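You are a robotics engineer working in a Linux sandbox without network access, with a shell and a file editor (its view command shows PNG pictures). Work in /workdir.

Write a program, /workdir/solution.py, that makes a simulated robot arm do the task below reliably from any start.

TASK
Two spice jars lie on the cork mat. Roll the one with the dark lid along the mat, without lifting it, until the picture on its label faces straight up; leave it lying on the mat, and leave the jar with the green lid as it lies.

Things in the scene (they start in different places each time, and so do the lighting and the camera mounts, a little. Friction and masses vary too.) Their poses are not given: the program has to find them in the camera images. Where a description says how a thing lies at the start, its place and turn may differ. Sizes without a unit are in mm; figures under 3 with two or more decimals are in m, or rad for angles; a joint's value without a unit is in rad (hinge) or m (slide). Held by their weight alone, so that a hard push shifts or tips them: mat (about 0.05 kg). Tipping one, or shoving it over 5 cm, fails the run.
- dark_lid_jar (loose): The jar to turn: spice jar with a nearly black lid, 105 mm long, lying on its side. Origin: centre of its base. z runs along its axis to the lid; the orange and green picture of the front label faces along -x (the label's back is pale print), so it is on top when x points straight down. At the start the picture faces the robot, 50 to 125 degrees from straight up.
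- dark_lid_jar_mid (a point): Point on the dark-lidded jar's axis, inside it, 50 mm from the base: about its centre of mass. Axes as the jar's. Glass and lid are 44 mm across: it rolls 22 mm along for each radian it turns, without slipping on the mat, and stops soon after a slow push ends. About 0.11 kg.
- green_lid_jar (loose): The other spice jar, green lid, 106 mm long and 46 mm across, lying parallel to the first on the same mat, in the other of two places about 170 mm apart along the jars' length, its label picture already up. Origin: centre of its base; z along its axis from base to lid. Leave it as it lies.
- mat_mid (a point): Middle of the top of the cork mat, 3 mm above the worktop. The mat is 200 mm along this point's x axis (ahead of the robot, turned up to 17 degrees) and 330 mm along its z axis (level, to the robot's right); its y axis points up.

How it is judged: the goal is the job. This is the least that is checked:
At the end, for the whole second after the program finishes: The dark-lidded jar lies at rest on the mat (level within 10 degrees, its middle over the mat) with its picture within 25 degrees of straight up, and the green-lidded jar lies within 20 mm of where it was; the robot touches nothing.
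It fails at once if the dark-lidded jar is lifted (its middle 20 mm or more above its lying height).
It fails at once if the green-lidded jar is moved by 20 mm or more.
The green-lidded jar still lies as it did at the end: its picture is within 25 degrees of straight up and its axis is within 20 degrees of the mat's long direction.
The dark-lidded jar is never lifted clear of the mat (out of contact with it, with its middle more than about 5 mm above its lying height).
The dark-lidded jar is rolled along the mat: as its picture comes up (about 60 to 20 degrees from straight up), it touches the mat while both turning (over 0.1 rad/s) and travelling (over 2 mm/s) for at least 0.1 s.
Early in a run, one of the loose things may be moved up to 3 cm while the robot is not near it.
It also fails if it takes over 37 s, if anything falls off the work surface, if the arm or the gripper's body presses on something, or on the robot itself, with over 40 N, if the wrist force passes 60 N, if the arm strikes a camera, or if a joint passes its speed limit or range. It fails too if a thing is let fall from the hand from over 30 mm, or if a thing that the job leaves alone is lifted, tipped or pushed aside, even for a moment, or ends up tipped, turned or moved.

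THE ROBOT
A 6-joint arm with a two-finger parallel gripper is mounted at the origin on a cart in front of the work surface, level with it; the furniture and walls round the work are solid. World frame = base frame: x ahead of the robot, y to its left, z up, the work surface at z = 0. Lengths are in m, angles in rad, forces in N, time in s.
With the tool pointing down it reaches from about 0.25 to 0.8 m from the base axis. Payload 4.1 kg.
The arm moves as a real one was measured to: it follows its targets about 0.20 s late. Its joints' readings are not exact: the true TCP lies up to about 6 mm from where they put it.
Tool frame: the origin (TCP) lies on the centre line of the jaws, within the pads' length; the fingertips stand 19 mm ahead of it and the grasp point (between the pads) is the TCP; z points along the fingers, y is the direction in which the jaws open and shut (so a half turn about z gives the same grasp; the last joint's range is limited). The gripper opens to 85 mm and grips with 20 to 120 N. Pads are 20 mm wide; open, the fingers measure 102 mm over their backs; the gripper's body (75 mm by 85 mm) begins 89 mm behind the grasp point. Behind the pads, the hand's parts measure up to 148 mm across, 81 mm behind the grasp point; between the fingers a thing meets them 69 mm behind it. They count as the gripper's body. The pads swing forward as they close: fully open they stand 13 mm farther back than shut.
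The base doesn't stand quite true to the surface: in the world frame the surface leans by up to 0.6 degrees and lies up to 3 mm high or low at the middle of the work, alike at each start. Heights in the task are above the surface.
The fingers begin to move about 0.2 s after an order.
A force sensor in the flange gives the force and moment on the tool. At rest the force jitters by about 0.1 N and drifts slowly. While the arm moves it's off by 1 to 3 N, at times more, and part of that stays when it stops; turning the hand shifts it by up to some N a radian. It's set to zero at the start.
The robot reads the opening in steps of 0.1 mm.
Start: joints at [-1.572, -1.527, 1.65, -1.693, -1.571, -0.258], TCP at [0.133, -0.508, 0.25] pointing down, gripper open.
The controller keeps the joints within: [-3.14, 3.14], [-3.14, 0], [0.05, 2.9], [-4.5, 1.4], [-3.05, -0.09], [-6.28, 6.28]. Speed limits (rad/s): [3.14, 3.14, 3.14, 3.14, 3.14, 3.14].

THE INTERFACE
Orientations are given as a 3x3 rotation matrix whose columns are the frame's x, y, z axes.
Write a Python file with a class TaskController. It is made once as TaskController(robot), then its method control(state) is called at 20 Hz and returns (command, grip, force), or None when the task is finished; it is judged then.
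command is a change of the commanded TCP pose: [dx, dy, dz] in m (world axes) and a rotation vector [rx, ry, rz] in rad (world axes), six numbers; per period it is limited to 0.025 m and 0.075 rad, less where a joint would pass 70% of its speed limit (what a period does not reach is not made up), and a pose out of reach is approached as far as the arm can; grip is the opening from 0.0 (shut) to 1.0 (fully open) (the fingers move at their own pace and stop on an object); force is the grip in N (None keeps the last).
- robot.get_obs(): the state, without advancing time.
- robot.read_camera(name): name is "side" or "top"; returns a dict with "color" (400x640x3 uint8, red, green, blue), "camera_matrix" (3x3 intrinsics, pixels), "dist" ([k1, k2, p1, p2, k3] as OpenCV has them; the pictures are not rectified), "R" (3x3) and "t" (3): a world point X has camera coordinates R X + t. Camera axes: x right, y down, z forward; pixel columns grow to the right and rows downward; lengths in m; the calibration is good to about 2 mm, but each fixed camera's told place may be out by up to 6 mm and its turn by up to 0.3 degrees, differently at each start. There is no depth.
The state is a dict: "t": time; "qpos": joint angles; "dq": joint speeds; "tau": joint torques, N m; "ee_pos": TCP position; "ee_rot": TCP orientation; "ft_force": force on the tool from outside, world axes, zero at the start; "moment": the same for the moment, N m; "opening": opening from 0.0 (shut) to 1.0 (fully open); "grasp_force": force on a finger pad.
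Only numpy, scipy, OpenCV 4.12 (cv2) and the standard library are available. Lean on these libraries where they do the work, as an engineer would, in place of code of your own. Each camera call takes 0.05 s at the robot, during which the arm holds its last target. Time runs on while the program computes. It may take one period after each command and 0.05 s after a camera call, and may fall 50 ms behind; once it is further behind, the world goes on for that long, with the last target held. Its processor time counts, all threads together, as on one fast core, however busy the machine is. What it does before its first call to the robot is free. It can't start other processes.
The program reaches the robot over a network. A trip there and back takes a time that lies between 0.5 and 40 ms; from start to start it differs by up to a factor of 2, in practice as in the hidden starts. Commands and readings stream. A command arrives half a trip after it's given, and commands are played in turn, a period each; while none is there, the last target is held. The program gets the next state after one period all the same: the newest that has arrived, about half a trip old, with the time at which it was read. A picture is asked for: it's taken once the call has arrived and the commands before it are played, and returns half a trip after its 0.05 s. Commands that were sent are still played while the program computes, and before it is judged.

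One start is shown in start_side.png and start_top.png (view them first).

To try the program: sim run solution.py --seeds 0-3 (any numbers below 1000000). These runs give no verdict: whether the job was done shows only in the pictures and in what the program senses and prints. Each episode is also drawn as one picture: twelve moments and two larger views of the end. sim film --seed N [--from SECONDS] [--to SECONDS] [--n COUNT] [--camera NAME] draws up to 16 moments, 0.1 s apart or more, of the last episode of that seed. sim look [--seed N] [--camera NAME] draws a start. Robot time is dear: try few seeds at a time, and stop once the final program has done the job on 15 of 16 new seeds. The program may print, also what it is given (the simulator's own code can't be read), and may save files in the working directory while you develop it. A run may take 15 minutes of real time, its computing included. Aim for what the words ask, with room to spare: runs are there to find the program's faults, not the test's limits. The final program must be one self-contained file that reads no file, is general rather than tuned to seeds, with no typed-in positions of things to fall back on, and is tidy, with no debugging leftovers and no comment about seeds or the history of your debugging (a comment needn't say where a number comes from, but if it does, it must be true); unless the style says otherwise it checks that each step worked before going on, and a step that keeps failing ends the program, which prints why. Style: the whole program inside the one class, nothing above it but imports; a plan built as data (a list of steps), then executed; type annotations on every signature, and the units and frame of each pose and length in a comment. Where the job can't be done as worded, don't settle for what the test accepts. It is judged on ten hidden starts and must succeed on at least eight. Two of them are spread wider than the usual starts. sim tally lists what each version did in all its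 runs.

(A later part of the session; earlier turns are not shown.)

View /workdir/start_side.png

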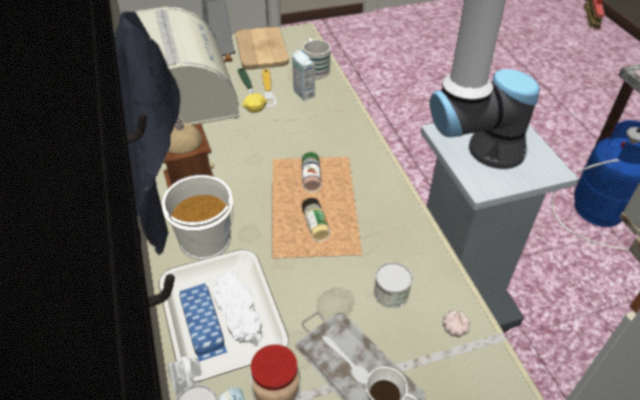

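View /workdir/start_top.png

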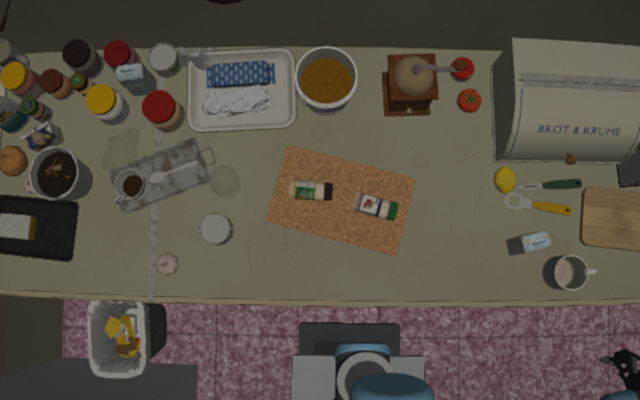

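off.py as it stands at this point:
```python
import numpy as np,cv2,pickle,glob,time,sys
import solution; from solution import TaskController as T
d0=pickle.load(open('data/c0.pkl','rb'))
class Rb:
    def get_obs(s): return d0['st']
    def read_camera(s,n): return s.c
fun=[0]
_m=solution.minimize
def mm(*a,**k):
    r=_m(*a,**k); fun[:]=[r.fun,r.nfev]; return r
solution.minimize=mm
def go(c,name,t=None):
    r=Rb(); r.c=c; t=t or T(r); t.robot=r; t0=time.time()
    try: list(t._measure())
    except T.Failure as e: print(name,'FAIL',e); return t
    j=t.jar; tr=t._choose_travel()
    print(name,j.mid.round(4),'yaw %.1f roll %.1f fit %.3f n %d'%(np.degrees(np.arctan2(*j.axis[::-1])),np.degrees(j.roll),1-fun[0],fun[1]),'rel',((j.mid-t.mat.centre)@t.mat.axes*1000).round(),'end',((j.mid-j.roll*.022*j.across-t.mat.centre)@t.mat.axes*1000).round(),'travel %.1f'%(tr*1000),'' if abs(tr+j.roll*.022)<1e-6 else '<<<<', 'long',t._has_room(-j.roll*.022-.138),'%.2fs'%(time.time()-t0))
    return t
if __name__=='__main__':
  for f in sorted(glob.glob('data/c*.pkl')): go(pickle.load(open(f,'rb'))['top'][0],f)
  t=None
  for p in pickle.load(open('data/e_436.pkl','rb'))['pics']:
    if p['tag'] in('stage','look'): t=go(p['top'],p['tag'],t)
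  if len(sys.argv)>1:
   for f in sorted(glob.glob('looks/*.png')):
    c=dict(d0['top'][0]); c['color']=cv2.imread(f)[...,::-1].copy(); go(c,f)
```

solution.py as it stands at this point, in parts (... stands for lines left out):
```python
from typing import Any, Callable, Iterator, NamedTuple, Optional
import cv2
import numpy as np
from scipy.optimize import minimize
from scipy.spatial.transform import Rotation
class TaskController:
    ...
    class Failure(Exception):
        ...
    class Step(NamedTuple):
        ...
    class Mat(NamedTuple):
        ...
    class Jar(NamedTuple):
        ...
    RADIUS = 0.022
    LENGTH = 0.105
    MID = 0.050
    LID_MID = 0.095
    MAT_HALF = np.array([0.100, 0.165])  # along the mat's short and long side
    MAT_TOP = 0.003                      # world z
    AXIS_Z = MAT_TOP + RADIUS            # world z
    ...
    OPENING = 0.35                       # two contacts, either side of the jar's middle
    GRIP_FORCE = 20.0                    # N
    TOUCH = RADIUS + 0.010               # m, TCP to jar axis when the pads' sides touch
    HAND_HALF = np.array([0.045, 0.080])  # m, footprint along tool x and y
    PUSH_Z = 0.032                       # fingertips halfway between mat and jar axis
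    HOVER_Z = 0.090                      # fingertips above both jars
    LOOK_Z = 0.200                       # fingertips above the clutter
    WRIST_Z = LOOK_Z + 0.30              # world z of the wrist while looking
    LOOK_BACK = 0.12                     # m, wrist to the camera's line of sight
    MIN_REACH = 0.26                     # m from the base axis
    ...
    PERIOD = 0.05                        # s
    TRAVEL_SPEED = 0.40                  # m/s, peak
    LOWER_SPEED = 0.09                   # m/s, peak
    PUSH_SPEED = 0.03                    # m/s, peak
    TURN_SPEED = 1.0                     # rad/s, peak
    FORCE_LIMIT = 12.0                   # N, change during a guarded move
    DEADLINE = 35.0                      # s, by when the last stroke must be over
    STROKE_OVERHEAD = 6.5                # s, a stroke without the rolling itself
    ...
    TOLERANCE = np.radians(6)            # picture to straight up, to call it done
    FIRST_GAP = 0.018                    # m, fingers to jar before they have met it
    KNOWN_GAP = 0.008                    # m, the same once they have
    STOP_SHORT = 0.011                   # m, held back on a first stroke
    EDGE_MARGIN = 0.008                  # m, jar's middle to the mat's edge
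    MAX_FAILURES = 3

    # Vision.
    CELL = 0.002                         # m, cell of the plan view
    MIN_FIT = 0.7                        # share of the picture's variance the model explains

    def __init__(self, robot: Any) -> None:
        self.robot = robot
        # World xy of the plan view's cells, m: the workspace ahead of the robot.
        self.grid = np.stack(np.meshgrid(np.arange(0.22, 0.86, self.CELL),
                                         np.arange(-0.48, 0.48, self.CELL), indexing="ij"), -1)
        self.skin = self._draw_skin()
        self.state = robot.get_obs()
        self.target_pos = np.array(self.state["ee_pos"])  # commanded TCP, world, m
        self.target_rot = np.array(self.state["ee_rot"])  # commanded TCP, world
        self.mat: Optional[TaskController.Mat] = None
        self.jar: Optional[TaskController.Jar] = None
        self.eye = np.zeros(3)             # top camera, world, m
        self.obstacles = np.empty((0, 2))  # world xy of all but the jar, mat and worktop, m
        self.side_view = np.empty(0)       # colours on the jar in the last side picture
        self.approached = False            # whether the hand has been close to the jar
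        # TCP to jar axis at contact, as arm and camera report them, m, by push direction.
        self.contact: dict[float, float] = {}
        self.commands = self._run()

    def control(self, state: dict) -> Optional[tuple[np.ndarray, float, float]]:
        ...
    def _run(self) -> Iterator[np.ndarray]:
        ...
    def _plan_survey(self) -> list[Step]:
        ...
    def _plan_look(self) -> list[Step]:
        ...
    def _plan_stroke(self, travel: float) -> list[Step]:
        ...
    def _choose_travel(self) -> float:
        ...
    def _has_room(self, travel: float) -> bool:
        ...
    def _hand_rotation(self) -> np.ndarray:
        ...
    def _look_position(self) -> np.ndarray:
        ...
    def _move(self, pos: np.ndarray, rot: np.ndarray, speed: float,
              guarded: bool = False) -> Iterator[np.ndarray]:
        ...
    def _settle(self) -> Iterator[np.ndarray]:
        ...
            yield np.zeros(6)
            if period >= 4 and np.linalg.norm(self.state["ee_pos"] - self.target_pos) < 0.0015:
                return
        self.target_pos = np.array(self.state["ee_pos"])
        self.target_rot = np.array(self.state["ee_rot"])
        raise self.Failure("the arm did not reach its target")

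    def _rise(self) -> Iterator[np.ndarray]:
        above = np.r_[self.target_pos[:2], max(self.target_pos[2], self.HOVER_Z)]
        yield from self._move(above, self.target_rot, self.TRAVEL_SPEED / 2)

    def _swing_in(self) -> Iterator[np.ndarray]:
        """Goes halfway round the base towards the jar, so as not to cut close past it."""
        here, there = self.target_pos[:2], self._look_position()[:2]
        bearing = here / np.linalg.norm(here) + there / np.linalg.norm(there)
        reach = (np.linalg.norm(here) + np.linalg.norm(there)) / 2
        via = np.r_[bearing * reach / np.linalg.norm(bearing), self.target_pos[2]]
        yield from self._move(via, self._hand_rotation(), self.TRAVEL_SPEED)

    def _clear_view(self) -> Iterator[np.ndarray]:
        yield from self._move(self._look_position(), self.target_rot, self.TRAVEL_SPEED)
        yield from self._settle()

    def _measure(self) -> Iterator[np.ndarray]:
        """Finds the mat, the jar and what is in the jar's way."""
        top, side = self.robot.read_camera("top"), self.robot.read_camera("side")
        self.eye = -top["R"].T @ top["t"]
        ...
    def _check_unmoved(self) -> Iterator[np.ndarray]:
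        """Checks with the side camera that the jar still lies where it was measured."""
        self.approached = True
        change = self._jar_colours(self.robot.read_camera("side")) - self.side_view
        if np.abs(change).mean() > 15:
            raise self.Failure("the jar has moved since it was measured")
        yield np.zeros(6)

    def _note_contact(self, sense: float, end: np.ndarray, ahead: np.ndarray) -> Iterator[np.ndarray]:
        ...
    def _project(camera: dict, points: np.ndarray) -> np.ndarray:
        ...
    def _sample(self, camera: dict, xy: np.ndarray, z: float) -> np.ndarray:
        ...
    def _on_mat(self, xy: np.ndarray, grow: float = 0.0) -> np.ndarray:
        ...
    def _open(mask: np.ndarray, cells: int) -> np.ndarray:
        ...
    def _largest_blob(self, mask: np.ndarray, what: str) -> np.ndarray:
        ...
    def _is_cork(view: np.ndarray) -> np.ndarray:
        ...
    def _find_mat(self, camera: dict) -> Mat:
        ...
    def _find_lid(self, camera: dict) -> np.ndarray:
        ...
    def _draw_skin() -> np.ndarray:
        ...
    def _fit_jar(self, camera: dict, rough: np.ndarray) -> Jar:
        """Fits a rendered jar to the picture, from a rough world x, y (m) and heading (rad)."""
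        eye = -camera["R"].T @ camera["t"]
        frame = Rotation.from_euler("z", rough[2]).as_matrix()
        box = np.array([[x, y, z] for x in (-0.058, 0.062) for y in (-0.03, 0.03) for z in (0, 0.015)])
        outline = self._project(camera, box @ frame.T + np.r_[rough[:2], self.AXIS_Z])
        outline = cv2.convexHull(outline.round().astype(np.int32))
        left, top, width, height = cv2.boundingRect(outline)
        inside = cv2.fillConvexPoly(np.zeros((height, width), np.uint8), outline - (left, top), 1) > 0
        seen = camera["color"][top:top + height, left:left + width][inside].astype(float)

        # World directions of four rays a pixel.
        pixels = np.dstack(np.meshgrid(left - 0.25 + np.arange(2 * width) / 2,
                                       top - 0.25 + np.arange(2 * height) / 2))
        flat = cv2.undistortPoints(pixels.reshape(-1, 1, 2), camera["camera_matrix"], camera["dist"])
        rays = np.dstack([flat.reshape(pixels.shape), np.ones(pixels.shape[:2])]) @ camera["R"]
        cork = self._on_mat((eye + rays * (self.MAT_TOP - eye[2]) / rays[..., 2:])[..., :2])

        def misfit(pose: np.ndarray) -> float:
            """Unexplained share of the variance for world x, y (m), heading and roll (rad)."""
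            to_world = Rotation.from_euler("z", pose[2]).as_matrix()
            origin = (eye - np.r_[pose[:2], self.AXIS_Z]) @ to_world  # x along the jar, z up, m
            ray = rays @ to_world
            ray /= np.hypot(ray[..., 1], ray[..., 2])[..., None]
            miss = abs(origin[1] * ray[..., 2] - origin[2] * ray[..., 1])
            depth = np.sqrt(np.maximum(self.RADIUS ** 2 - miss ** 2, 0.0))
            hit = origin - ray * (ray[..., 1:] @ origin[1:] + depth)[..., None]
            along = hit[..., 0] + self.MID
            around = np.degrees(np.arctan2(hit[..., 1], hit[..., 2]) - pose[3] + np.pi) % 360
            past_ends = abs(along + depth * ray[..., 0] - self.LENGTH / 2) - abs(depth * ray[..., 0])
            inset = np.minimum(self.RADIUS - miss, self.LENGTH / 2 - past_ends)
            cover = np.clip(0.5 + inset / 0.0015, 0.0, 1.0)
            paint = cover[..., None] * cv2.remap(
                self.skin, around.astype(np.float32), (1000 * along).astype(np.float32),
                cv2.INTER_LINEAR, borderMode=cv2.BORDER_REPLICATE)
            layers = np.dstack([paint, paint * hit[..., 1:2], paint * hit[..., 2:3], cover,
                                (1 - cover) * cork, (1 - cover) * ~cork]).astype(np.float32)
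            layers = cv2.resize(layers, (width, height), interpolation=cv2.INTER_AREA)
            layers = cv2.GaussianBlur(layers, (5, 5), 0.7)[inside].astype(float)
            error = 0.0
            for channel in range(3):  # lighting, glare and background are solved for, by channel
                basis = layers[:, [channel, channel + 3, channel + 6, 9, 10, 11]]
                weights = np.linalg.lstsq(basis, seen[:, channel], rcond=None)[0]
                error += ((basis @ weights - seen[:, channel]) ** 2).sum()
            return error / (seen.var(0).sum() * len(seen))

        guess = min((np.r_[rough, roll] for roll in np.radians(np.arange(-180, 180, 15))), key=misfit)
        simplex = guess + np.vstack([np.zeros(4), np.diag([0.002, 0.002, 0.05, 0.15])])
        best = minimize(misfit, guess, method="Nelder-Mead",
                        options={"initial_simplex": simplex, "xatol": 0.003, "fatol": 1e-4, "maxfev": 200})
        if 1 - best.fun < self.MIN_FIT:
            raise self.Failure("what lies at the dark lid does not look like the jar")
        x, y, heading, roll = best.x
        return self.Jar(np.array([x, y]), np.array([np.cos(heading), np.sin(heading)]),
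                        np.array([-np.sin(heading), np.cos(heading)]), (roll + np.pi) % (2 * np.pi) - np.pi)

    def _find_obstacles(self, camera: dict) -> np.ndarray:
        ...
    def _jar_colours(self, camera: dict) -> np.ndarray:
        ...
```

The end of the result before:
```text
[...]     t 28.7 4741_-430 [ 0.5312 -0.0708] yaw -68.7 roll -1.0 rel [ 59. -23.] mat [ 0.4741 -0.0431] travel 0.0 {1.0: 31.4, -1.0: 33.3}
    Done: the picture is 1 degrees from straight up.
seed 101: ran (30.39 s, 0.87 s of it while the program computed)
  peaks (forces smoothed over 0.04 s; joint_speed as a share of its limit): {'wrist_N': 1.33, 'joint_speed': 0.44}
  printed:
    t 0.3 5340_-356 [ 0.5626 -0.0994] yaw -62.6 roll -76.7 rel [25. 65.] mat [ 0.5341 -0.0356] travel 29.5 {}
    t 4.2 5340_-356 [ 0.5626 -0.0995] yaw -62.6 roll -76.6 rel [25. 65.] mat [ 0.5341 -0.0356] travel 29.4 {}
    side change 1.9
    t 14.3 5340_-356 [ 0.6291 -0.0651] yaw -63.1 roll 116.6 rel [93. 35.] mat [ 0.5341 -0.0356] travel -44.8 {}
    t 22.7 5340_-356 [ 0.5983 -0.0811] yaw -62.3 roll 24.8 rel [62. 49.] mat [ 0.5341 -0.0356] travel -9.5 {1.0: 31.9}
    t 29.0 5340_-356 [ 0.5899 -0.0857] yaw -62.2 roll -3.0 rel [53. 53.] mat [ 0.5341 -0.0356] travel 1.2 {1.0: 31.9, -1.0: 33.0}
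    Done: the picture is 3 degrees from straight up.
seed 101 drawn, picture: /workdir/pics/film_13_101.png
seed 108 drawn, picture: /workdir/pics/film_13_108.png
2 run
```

```bash
cd /workdir; python3 - <<'E'
s=open('solution.py').read()
def rep(a,b):
    global s
    assert s.count(a)==1,a
    s=s.replace(a,b)
rep("    MIN_FIT = 0.7 ","    MAX_CHANGE = 15.0                    # grey levels, mean change over a jar that has not moved\n    MIN_FIT = 0.7 ")
rep("np.abs(change).mean() > 15:","np.abs(change).mean() > self.MAX_CHANGE:")
rep("        self.mat: Optional[TaskController.Mat] = None\n        self.jar: Optional[TaskController.Jar] = None\n","        self.mat: Optional[\"TaskController.Mat\"] = None\n        self.jar: Optional[\"TaskController.Jar\"] = None\n")
rep("    def _rise(self) -> Iterator[np.ndarray]:\n",'    def _rise(self) -> Iterator[np.ndarray]:\n        """Lifts the hand straight up until it is clear of the jars."""\n')
rep("    def _clear_view(self) -> Iterator[np.ndarray]:\n",'    def _clear_view(self) -> Iterator[np.ndarray]:\n        """Takes the arm out of the top camera\'s view of the jar."""\n')
rep("        box = np.array([[x, y, z]","        # The pixels to fit: a box round the jar (m from its middle; x along it, z up).\n        box = np.array([[x, y, z]")
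open('solution.py','w').write(s)
E
sed -n 70,215p solution.py; awk 'length>110' solution.py; sim run solution.py --seeds 2000-2007
```

```text
    # Rolling.
    TOLERANCE = np.radians(6)            # picture to straight up, to call it done
    FIRST_GAP = 0.018                    # m, fingers to jar before they have met it
    KNOWN_GAP = 0.008                    # m, the same once they have
    STOP_SHORT = 0.011                   # m, held back on a first stroke
    EDGE_MARGIN = 0.008                  # m, jar's middle to the mat's edge
    MAX_FAILURES = 3

    # Vision.
    CELL = 0.002                         # m, cell of the plan view
    MAX_CHANGE = 15.0                    # grey levels, mean change over a jar that has not moved
    MIN_FIT = 0.7                        # share of the picture's variance the model explains

    def __init__(self, robot: Any) -> None:
        self.robot = robot
        # World xy of the plan view's cells, m: the workspace ahead of the robot.
        self.grid = np.stack(np.meshgrid(np.arange(0.22, 0.86, self.CELL),
                                         np.arange(-0.48, 0.48, self.CELL), indexing="ij"), -1)
        self.skin = self._draw_skin()
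        self.state = robot.get_obs()
        self.target_pos = np.array(self.state["ee_pos"])  # commanded TCP, world, m
        self.target_rot = np.array(self.state["ee_rot"])  # commanded TCP, world
        self.mat: Optional["TaskController.Mat"] = None
        self.jar: Optional["TaskController.Jar"] = None
        self.eye = np.zeros(3)             # top camera, world, m
        self.obstacles = np.empty((0, 2))  # world xy of all but the jar, mat and worktop, m
        self.side_view = np.empty(0)       # colours on the jar in the last side picture
        self.approached = False            # whether the hand has been close to the jar
        # TCP to jar axis at contact, as arm and camera report them, m, by push direction.
        self.contact: dict[float, float] = {}
        self.commands = self._run()

    def control(self, state: dict) -> Optional[tuple[np.ndarray, float, float]]:
        self.state = state
        command = next(self.commands, None)
        return None if command is None else (command, self.OPENING, self.GRIP_FORCE)

    # ------------------------------------------------------------------ plans

    def _run(self) -> Iterator[np.ndarray]:
        """Plans, executes and plans again until the picture is seen to be up."""
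        plan = self._plan_survey()
        failures = 0
        while True:
            try:
                for step in plan:
                    yield from step.action(*step.args)
            except self.Failure as failure:
                failures += 1
                print(f"Step '{step.name}' failed: {failure}.")
                yield from self._rise()
                if failures >= self.MAX_FAILURES or self.state["t"] > self.DEADLINE - self.STROKE_OVERHEAD / 2:
                    print("Giving up: too many failures or no time left.")
                    return
                plan = self._plan_survey() if self.jar is None else self._plan_look()
                continue
            lean = f"the picture is {abs(np.degrees(self.jar.roll)):.0f} degrees from straight up"
            if abs(self.jar.roll) <= self.TOLERANCE:
                print(f"Done: {lean}.")
                return
            travel = self._choose_travel()
            if travel == 0.0:
                print(f"Stopping, no room to roll any further: {lean}.")
                return
            duration = self.STROKE_OVERHEAD + np.pi / 2 * abs(travel) / self.PUSH_SPEED
            if self.state["t"] + duration > self.DEADLINE:
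                print(f"Stopping, no time for another stroke: {lean}.")
                return
            plan = self._plan_stroke(travel)

    def _plan_survey(self) -> list[Step]:
        return [self.Step("measure", self._measure), self.Step("swing in", self._swing_in),
                *self._plan_look()]

    def _plan_look(self) -> list[Step]:
        return [self.Step("clear the view", self._clear_view), self.Step("measure", self._measure)]

    def _plan_stroke(self, travel: float) -> list[Step]:
        """One push that rolls the jar by `travel` (m along `across`), and a look at the result."""
        sense = float(np.sign(travel))
        known = sense in self.contact
        touch = self.contact.get(sense, self.TOUCH)
        gap = self.KNOWN_GAP if known else self.FIRST_GAP
        distance = abs(travel) - (0.0 if known else self.STOP_SHORT)
        ahead = sense * self.jar.across
        # World xy of the TCP, m.
        start = self.jar.mid - (touch + gap) * ahead
        end = self.jar.mid + (distance - touch) * ahead
        back = end - self.KNOWN_GAP * ahead
        rot = self._hand_rotation()
        Step = self.Step
        return [
            Step("hover", self._move, (np.r_[start, self.HOVER_Z], rot, self.TRAVEL_SPEED)),
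            Step("settle", self._settle),
            *([] if self.approached else [Step("check the jar", self._check_unmoved)]),
            Step("lower", self._move, (np.r_[start, self.PUSH_Z], rot, self.LOWER_SPEED, True)),
            Step("push", self._move, (np.r_[end, self.PUSH_Z], rot, self.PUSH_SPEED, True)),
            Step("settle", self._settle),
            Step("back off", self._move, (np.r_[back, self.PUSH_Z], rot, self.LOWER_SPEED)),
            Step("rise", self._rise),
            *self._plan_look(),
            Step("note the contact", self._note_contact, (sense, end, ahead)),
        ]

    def _choose_travel(self) -> float:
        """How far to roll along `across`, m: the short way if there is room, else the long way.

        With room for neither, as much of the short way as fits; 0 if that is next to nothing.
        """
        short = -self.jar.roll * self.RADIUS
        long = short - np.sign(short) * 2 * np.pi * self.RADIUS
        slack = self.TOLERANCE * self.RADIUS
        part = next((t for t in np.linspace(short, 0.0, 50) if self._has_room(t)), 0.0)
        if abs(short - part) > slack / 2 and abs(short) > 2 * slack and self._has_room(long):
            return long
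        return part if abs(part) > slack / 2 else 0.0

    def _has_room(self, travel: float) -> bool:
        """Whether the jar stays on the mat and meets nothing over `travel` (m along `across`)."""
        jar = self.jar
        if not self._on_mat(jar.mid + travel * jar.across, -self.EDGE_MARGIN):
            return False
        ahead = np.sign(travel) * jar.across
        forward, sideways = ((self.obstacles - jar.mid) @ np.c_[ahead, jar.axis]).T
        in_path = ((forward > 0) & (forward < abs(travel) + self.RADIUS)
                   & (abs(sideways + self.MID - self.LENGTH / 2) < self.LENGTH / 2 + self.CELL))
        # Beyond the mat's far edge the clutter is tall enough to meet the hand.
        under_hand = ((abs(forward + self.TOUCH + self.FIRST_GAP) < self.HAND_HALF[0])
                      & (abs(sideways) < self.HAND_HALF[1])
                      & ((self.obstacles - self.mat.centre) @ self.mat.axes[:, 0] > self.MAT_HALF[0]))
        return not (in_path | under_hand).any()

    def _hand_rotation(self) -> np.ndarray:
        """Tool pointing down, its jaws along the jar, by the smaller turn (world)."""
        y = np.r_[self.jar.axis, 0.0]
        y = y if y @ self.target_rot[:, 1] >= 0 else -y
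        z = np.array([0.0, 0.0, -1.0])
        return np.c_[np.cross(y, z), y, z]

    def _look_position(self) -> np.ndarray:
        """World position of the TCP, m, that leaves the top camera a clear view of the jar."""
        sight = self.jar.mid + (self.eye[:2] - self.jar.mid) * self.WRIST_Z / self.eye[2]
        spot = sight - [self.LOOK_BACK, 0.0]
        return np.r_[spot * max(1.0, self.MIN_REACH / np.linalg.norm(spot)), self.LOOK_Z]

    # ------------------------------------------------------------------ steps
                if failures >= self.MAX_FAILURES or self.state["t"] > self.DEADLINE - self.STROKE_OVERHEAD / 2:
seed 2000: ran (18.22 s, 0.76 s of it while the program computed)
  peaks (forces smoothed over 0.04 s; joint_speed as a share of its limit): {'wrist_N': 1.56, 'joint_speed': 0.31}
  printed:
    Done: the picture is 5 degrees from straight up.
seed 2001: ran (19.02 s, 1.03 s of it while the program computed)
  peaks (forces smoothed over 0.04 s; joint_speed as a share of its limit): {'wrist_N': 1.35, 'joint_speed': 0.45}
  printed:
    Done: the picture is 2 degrees from straight up.
seed 2002: ran (23.22 s, 0.85 s of it while the program computed)
  peaks (forces smoothed over 0.04 s; joint_speed as a share of its limit): {'wrist_N': 1.48, 'joint_speed': 0.3}
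  printed:
    Done: the picture is 1 degrees from straight up.
seed 2003: ran (18.28 s, 0.79 s of it while the program computed)
  peaks (forces smoothed over 0.04 s; joint_speed as a share of its limit): {'wrist_N': 1.4, 'joint_speed': 0.46}
  printed:
    Done: the picture is 5 degrees from straight up.
seed 2004: ran (18.33 s, 0.71 s of it while the program computed)
  peaks (forces smoothed over 0.04 s; joint_speed as a share of its limit): {'wrist_N': 1.46, 'joint_speed': 0.43}
  printed:
    Done: the picture is 4 degrees from straight up.
seed 2005: ran (19.01 s, 0.8 s of it while the program computed)
  peaks (forces smoothed over 0.04 s; joint_speed as a share of its limit): {'wrist_N': 1.45, 'joint_speed': 0.46}
  printed:
    Done: the picture is 3 degrees from straight up.
seed 2006: ran (12.43 s, 0.47 s of it while the program computed)
  peaks (forces smoothed over 0.04 s; joint_speed as a share of its limit): {'wrist_N': 1.49, 'joint_speed': 0.3}
  printed:
    Done: the picture is 6 degrees from straight up.
seed 2007: ran (16.94 s, 0.57 s of it while the program computed)
  peaks (forces smoothed over 0.04 s; joint_speed as a share of its limit): {'wrist_N': 1.43, 'joint_speed': 0.31}
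  printed:
    Done: the picture is 4 degrees from straight up.
seed 2000 drawn, picture: /workdir/pics/film_21_2000.png
seed 2001 drawn, picture: /workdir/pics/film_21_2001.png
seed 2002 drawn, picture: /workdir/pics/film_21_2002.png
seed 2003 drawn, picture: /workdir/pics/film_21_2003.png
seed 2004 drawn, picture: /workdir/pics/film_21_2004.png
seed 2005 drawn, picture: /workdir/pics/film_21_2005.png
seed 2006 drawn, picture: /workdir/pics/film_21_2006.png
seed 2007 drawn, picture: /workdir/pics/film_21_2007.png
8 run
```

```bash
cd /workdir; cat > ends.py <<'E'
import cv2,numpy as np,sys,glob
o=[]
for f in sys.argv[1:]:
    im=cv2.imread(f); t=cv2.resize(im[675+120:675+330,170:440],None,fx=1.8,fy=1.8,interpolation=cv2.INTER_CUBIC)
    cv2.putText(t,f[-8:-4],(5,20),0,.7,(0,255,255),2); o.append(t)
cv2.imwrite('a.png',np.vstack([np.hstack(o[i:i+4]) for i in range(0,len(o),4)]))
E
python3 ends.py pics/film_21_*.png; sim film --seed 2006 --camera top --from 0 --to 12 --n 12
```

View /workdir/a.png

```text
picture: /workdir/pics/part_0_2006.png
```

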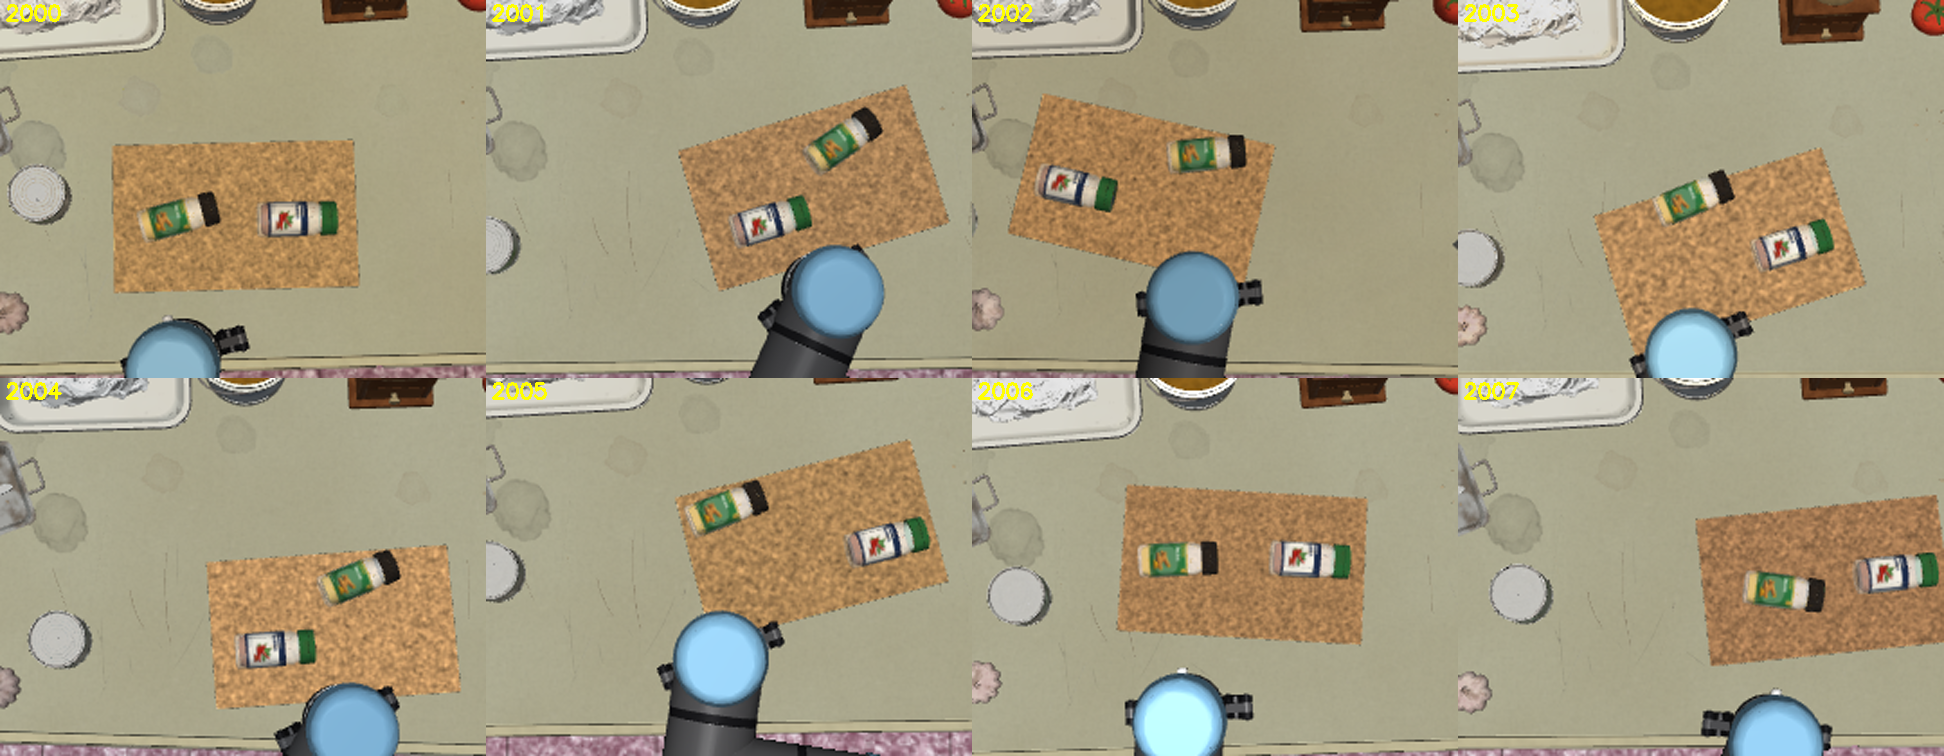

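View /workdir/pics/part_0_2006.png

```bash
cd /workdir; sim tally; sim run dbg.py --seeds 2006
```

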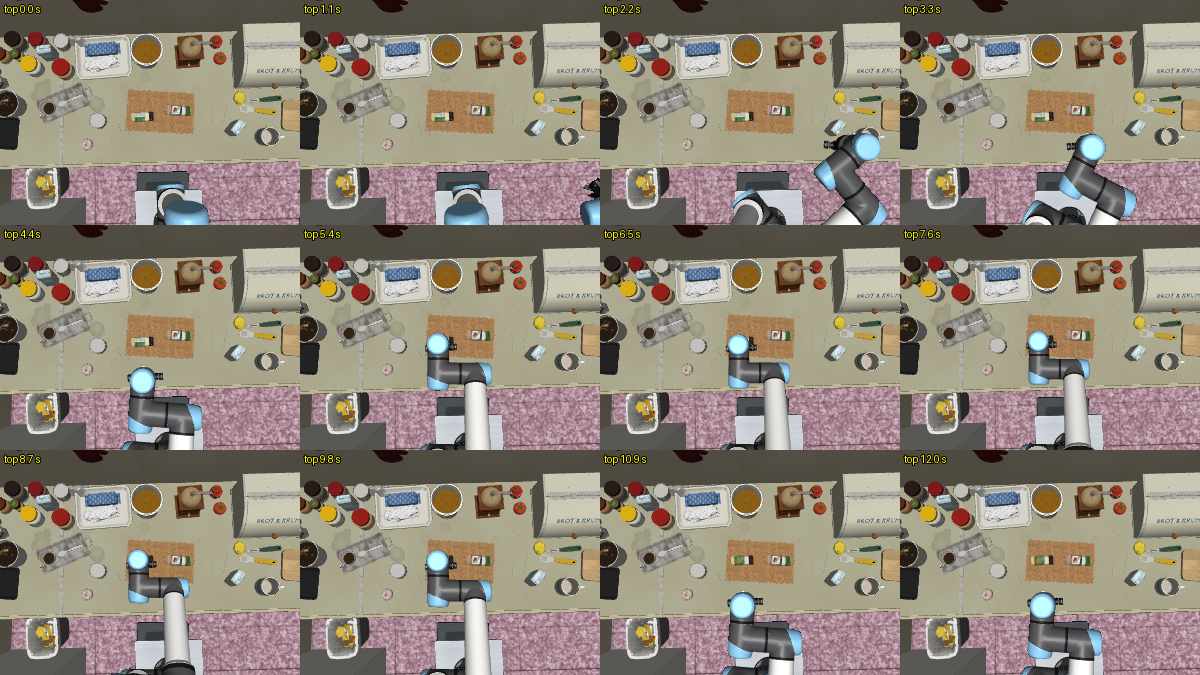

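```text
version 1, cap.py: 6 runs, on seeds 0-5; peak wrist force 0 N, highest fall 0 mm, largest shift of a thing to be left alone 0 mm
version 2, exp.py: 1 runs, on seeds 4; peak wrist force 33 N, highest fall 0 mm, largest shift of a thing to be left alone 0 mm
version 3, dbg.py: 4 runs, on seeds 1,107,126,138; peak wrist force 1 N, highest fall 0 mm, largest shift of a thing to be left alone 0 mm
version 4, edge.py: 2 runs, on seeds 101,108; peak wrist force 1 N, highest fall 0 mm, largest shift of a thing to be left alone 0 mm
version 5, solution.py as it stands: 8 runs, on seeds 2000-2007; peak wrist force 2 N, highest fall 0 mm, largest shift of a thing to be left alone 0 mm
seed 2006: ran (12.52 s, 0.38 s of it while the program computed)
  peaks (forces smoothed over 0.04 s; joint_speed as a share of its limit): {'wrist_N': 1.5, 'joint_speed': 0.3}
  printed:
    t 0.2 5360_265 [0.5116 0.1164] yaw -89.5 roll -79.0 rel [-32.  87.] mat [0.5361 0.0265] travel 30.3 {}
    t 4.3 5360_265 [0.5116 0.1164] yaw -89.5 roll -78.9 rel [-32.  87.] mat [0.5361 0.0265] travel 30.3 {}
    side change 3.5
    t 11.1 5360_265 [0.5414 0.1175] yaw -89.3 roll -6.0 rel [-3. 91.] mat [0.5361 0.0265] travel 2.3 {}
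    Done: the picture is 6 degrees from straight up.
seed 2006 drawn, picture: /workdir/pics/film_22_2006.png
1 run
```

```bash
cd /workdir; python3 - <<'E'
s=open('solution.py').read()
def rep(a,b):
    global s
    assert s.count(a)==1,a
    s=s.replace(a,b)
rep("FIRST_GAP = 0.018","FIRST_GAP = 0.024"); rep("STOP_SHORT = 0.011","STOP_SHORT = 0.015")
rep('''                if failures >= self.MAX_FAILURES or self.state["t"] > self.DEADLINE - self.STROKE_OVERHEAD / 2:
''','''                late = self.state["t"] > self.DEADLINE - self.STROKE_OVERHEAD / 2
                if failures >= self.MAX_FAILURES or late:
''')
rep("    def _plan_survey(self) -> list[Step]:\n",'    def _plan_survey(self) -> list[Step]:\n        """Finds the jar from afar, comes near and measures it again."""\n')
open('solution.py','w').write(s)
from off import *
P=pickle.load(open('data/e_436.pkl','rb'))['pics']
t=go(P[1]['top'],'stage'); a=t._jar_colours(P[1]['side'])
for p in P[2:8]: print(p['tag'],np.abs(t._jar_colours(p['side'])-a).mean())
E
sim run solution.py --seeds 3000-3007 | grep -v drawn
```

```text
stage [ 0.4352 -0.0031] yaw -98.1 roll -61.4 fit 0.931 n 88 rel [-41. -69.] end [-18. -66.] travel 23.6  long False 0.26s
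low 4.58
push 39.993332
look 25.21
push 52.333332
look 31.416666
push 36.29
seed 3000: ran (18.96 s, 0.62 s of it while the program computed)
  peaks (forces smoothed over 0.04 s; joint_speed as a share of its limit): {'wrist_N': 1.49, 'joint_speed': 0.33}
  printed:
    Done: the picture is 3 degrees from straight up.
seed 3001: ran (24.06 s, 0.7 s of it while the program computed)
  peaks (forces smoothed over 0.04 s; joint_speed as a share of its limit): {'wrist_N': 1.4, 'joint_speed': 0.31}
  printed:
    Done: the picture is 1 degrees from straight up.
seed 3002: ran (18.7 s, 0.8 s of it while the program computed)
  peaks (forces smoothed over 0.04 s; joint_speed as a share of its limit): {'wrist_N': 1.48, 'joint_speed': 0.31}
  printed:
    Done: the picture is 5 degrees from straight up.
seed 3003: ran (18.78 s, 0.62 s of it while the program computed)
  peaks (forces smoothed over 0.04 s; joint_speed as a share of its limit): {'wrist_N': 1.35, 'joint_speed': 0.3}
  printed:
    Done: the picture is 3 degrees from straight up.
seed 3004: ran (17.71 s, 0.83 s of it while the program computed)
  peaks (forces smoothed over 0.04 s; joint_speed as a share of its limit): {'wrist_N': 1.47, 'joint_speed': 0.3}
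  printed:
    Done: the picture is 3 degrees from straight up.
seed 3005: ran (18.06 s, 0.57 s of it while the program computed)
  peaks (forces smoothed over 0.04 s; joint_speed as a share of its limit): {'wrist_N': 1.44, 'joint_speed': 0.3}
  printed:
    Done: the picture is 4 degrees from straight up.
seed 3006: ran (24.27 s, 1.01 s of it while the program computed)
  peaks (forces smoothed over 0.04 s; joint_speed as a share of its limit): {'wrist_N': 1.43, 'joint_speed': 0.3}
  printed:
    Done: the picture is 0 degrees from straight up.
seed 3007: ran (17.47 s, 0.81 s of it while the program computed)
  peaks (forces smoothed over 0.04 s; joint_speed as a share of its limit): {'wrist_N': 1.44, 'joint_speed': 0.3}
  printed:
    Done: the picture is 3 degrees from straight up.
8 run
```

```bash
cd /workdir; sim run solution.py --seeds 3008-3015 | grep -v drawn; python3 ends.py $(ls pics/film_*_30??.png | sort -t_ -k3); sim tally
```

View /workdir/a.png

```text
seed 3008: ran (19.13 s, 0.76 s of it while the program computed)
  peaks (forces smoothed over 0.04 s; joint_speed as a share of its limit): {'wrist_N': 1.45, 'joint_speed': 0.45}
  printed:
    Done: the picture is 5 degrees from straight up.
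seed 3009: ran (23.96 s, 0.74 s of it while the program computed)
  peaks (forces smoothed over 0.04 s; joint_speed as a share of its limit): {'wrist_N': 1.5, 'joint_speed': 0.31}
  printed:
    Done: the picture is 0 degrees from straight up.
seed 3010: ran (24.81 s, 0.75 s of it while the program computed)
  peaks (forces smoothed over 0.04 s; joint_speed as a share of its limit): {'wrist_N': 1.38, 'joint_speed': 0.32}
  printed:
    Done: the picture is 2 degrees from straight up.
seed 3011: ran (25.91 s, 0.86 s of it while the program computed)
  peaks (forces smoothed over 0.04 s; joint_speed as a share of its limit): {'wrist_N': 1.39, 'joint_speed': 0.45}
  printed:
    Done: the picture is 0 degrees from straight up.
seed 3012: ran (18.77 s, 0.7 s of it while the program computed)
  peaks (forces smoothed over 0.04 s; joint_speed as a share of its limit): {'wrist_N': 1.48, 'joint_speed': 0.44}
  printed:
    Done: the picture is 6 degrees from straight up.
seed 3013: ran (17.52 s, 0.87 s of it while the program computed)
  peaks (forces smoothed over 0.04 s; joint_speed as a share of its limit): {'wrist_N': 1.39, 'joint_speed': 0.31}
  printed:
    Done: the picture is 5 degrees from straight up.
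seed 3014: ran (19.35 s, 0.8 s of it while the program computed)
  peaks (forces smoothed over 0.04 s; joint_speed as a share of its limit): {'wrist_N': 1.39, 'joint_speed': 0.42}
  printed:
    Done: the picture is 4 degrees from straight up.
seed 3015: ran (23.95 s, 0.95 s of it while the program computed)
  peaks (forces smoothed over 0.04 s; joint_speed as a share of its limit): {'wrist_N': 1.47, 'joint_speed': 0.33}
  printed:
    Done: the picture is 0 degrees from straight up.
8 run
version 1, cap.py: 6 runs, on seeds 0-5; peak wrist force 0 N, highest fall 0 mm, largest shift of a thing to be left alone 0 mm
version 2, exp.py: 1 runs, on seeds 4; peak wrist force 33 N, highest fall 0 mm, largest shift of a thing to be left alone 0 mm
version 3, dbg.py: 4 runs, on seeds 1,107,126,138; peak wrist force 1 N, highest fall 0 mm, largest shift of a thing to be left alone 0 mm
version 4, edge.py: 2 runs, on seeds 101,108; peak wrist force 1 N, highest fall 0 mm, largest shift of a thing to be left alone 0 mm
version 5, solution.py: 8 runs, on seeds 2000-2007; peak wrist force 2 N, highest fall 0 mm, largest shift of a thing to be left alone 0 mm
version 6, dbg.py: 1 runs, on seeds 2006; peak wrist force 2 N, highest fall 0 mm, largest shift of a thing to be left alone 0 mm
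version 7, solution.py as it stands: 16 runs, on seeds 3000-3015; peak wrist force 2 N, highest fall 0 mm, largest shift of a thing to be left alone 0 mm
```

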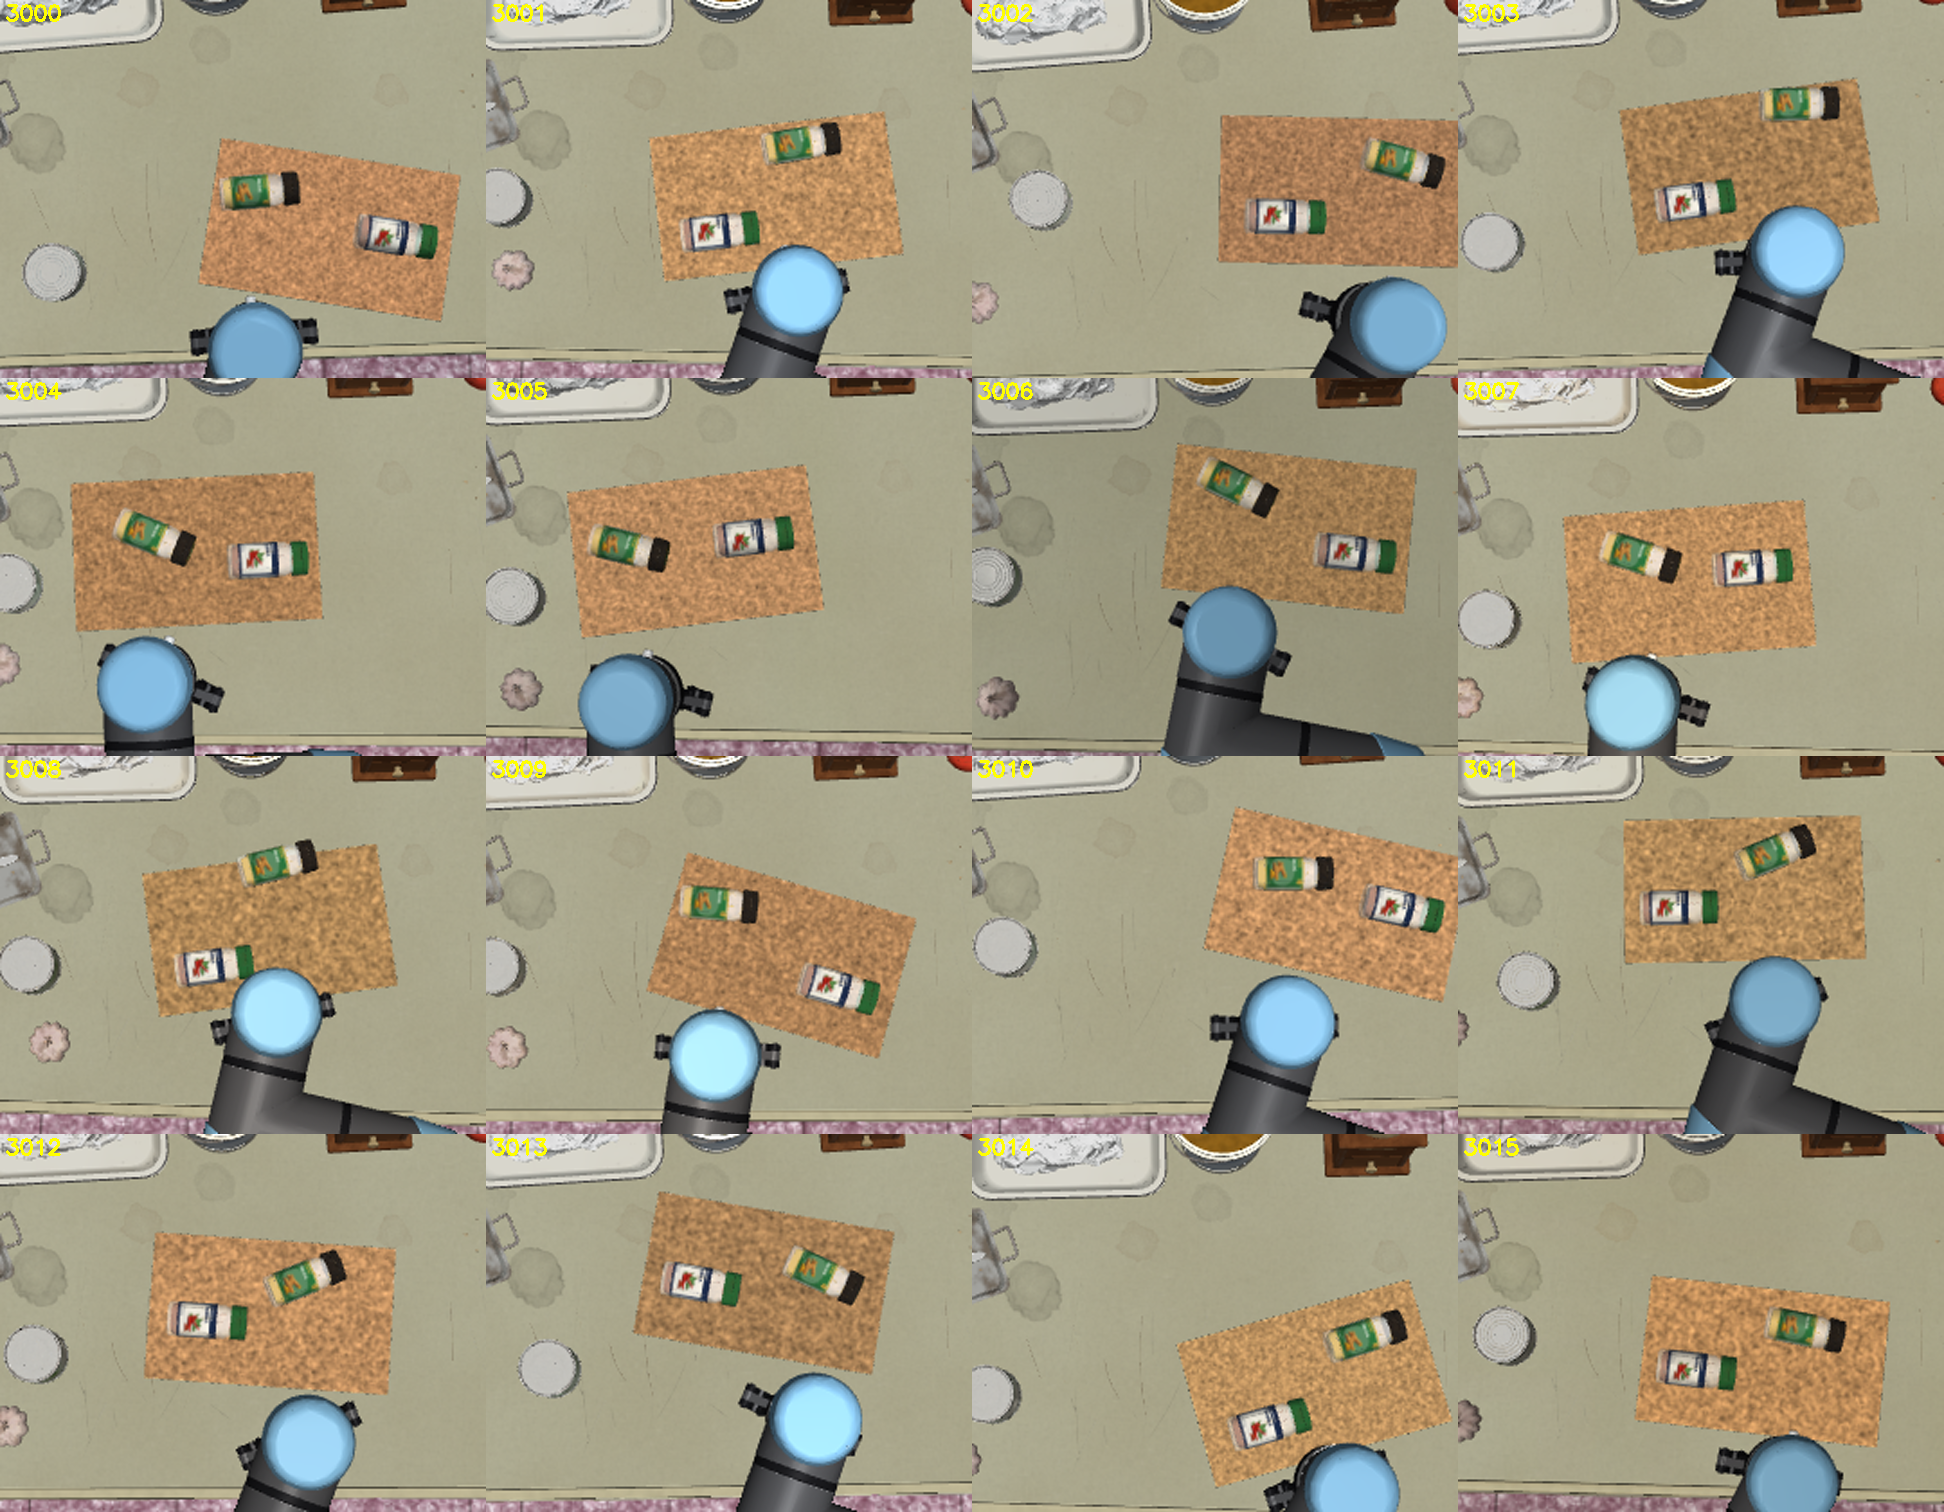

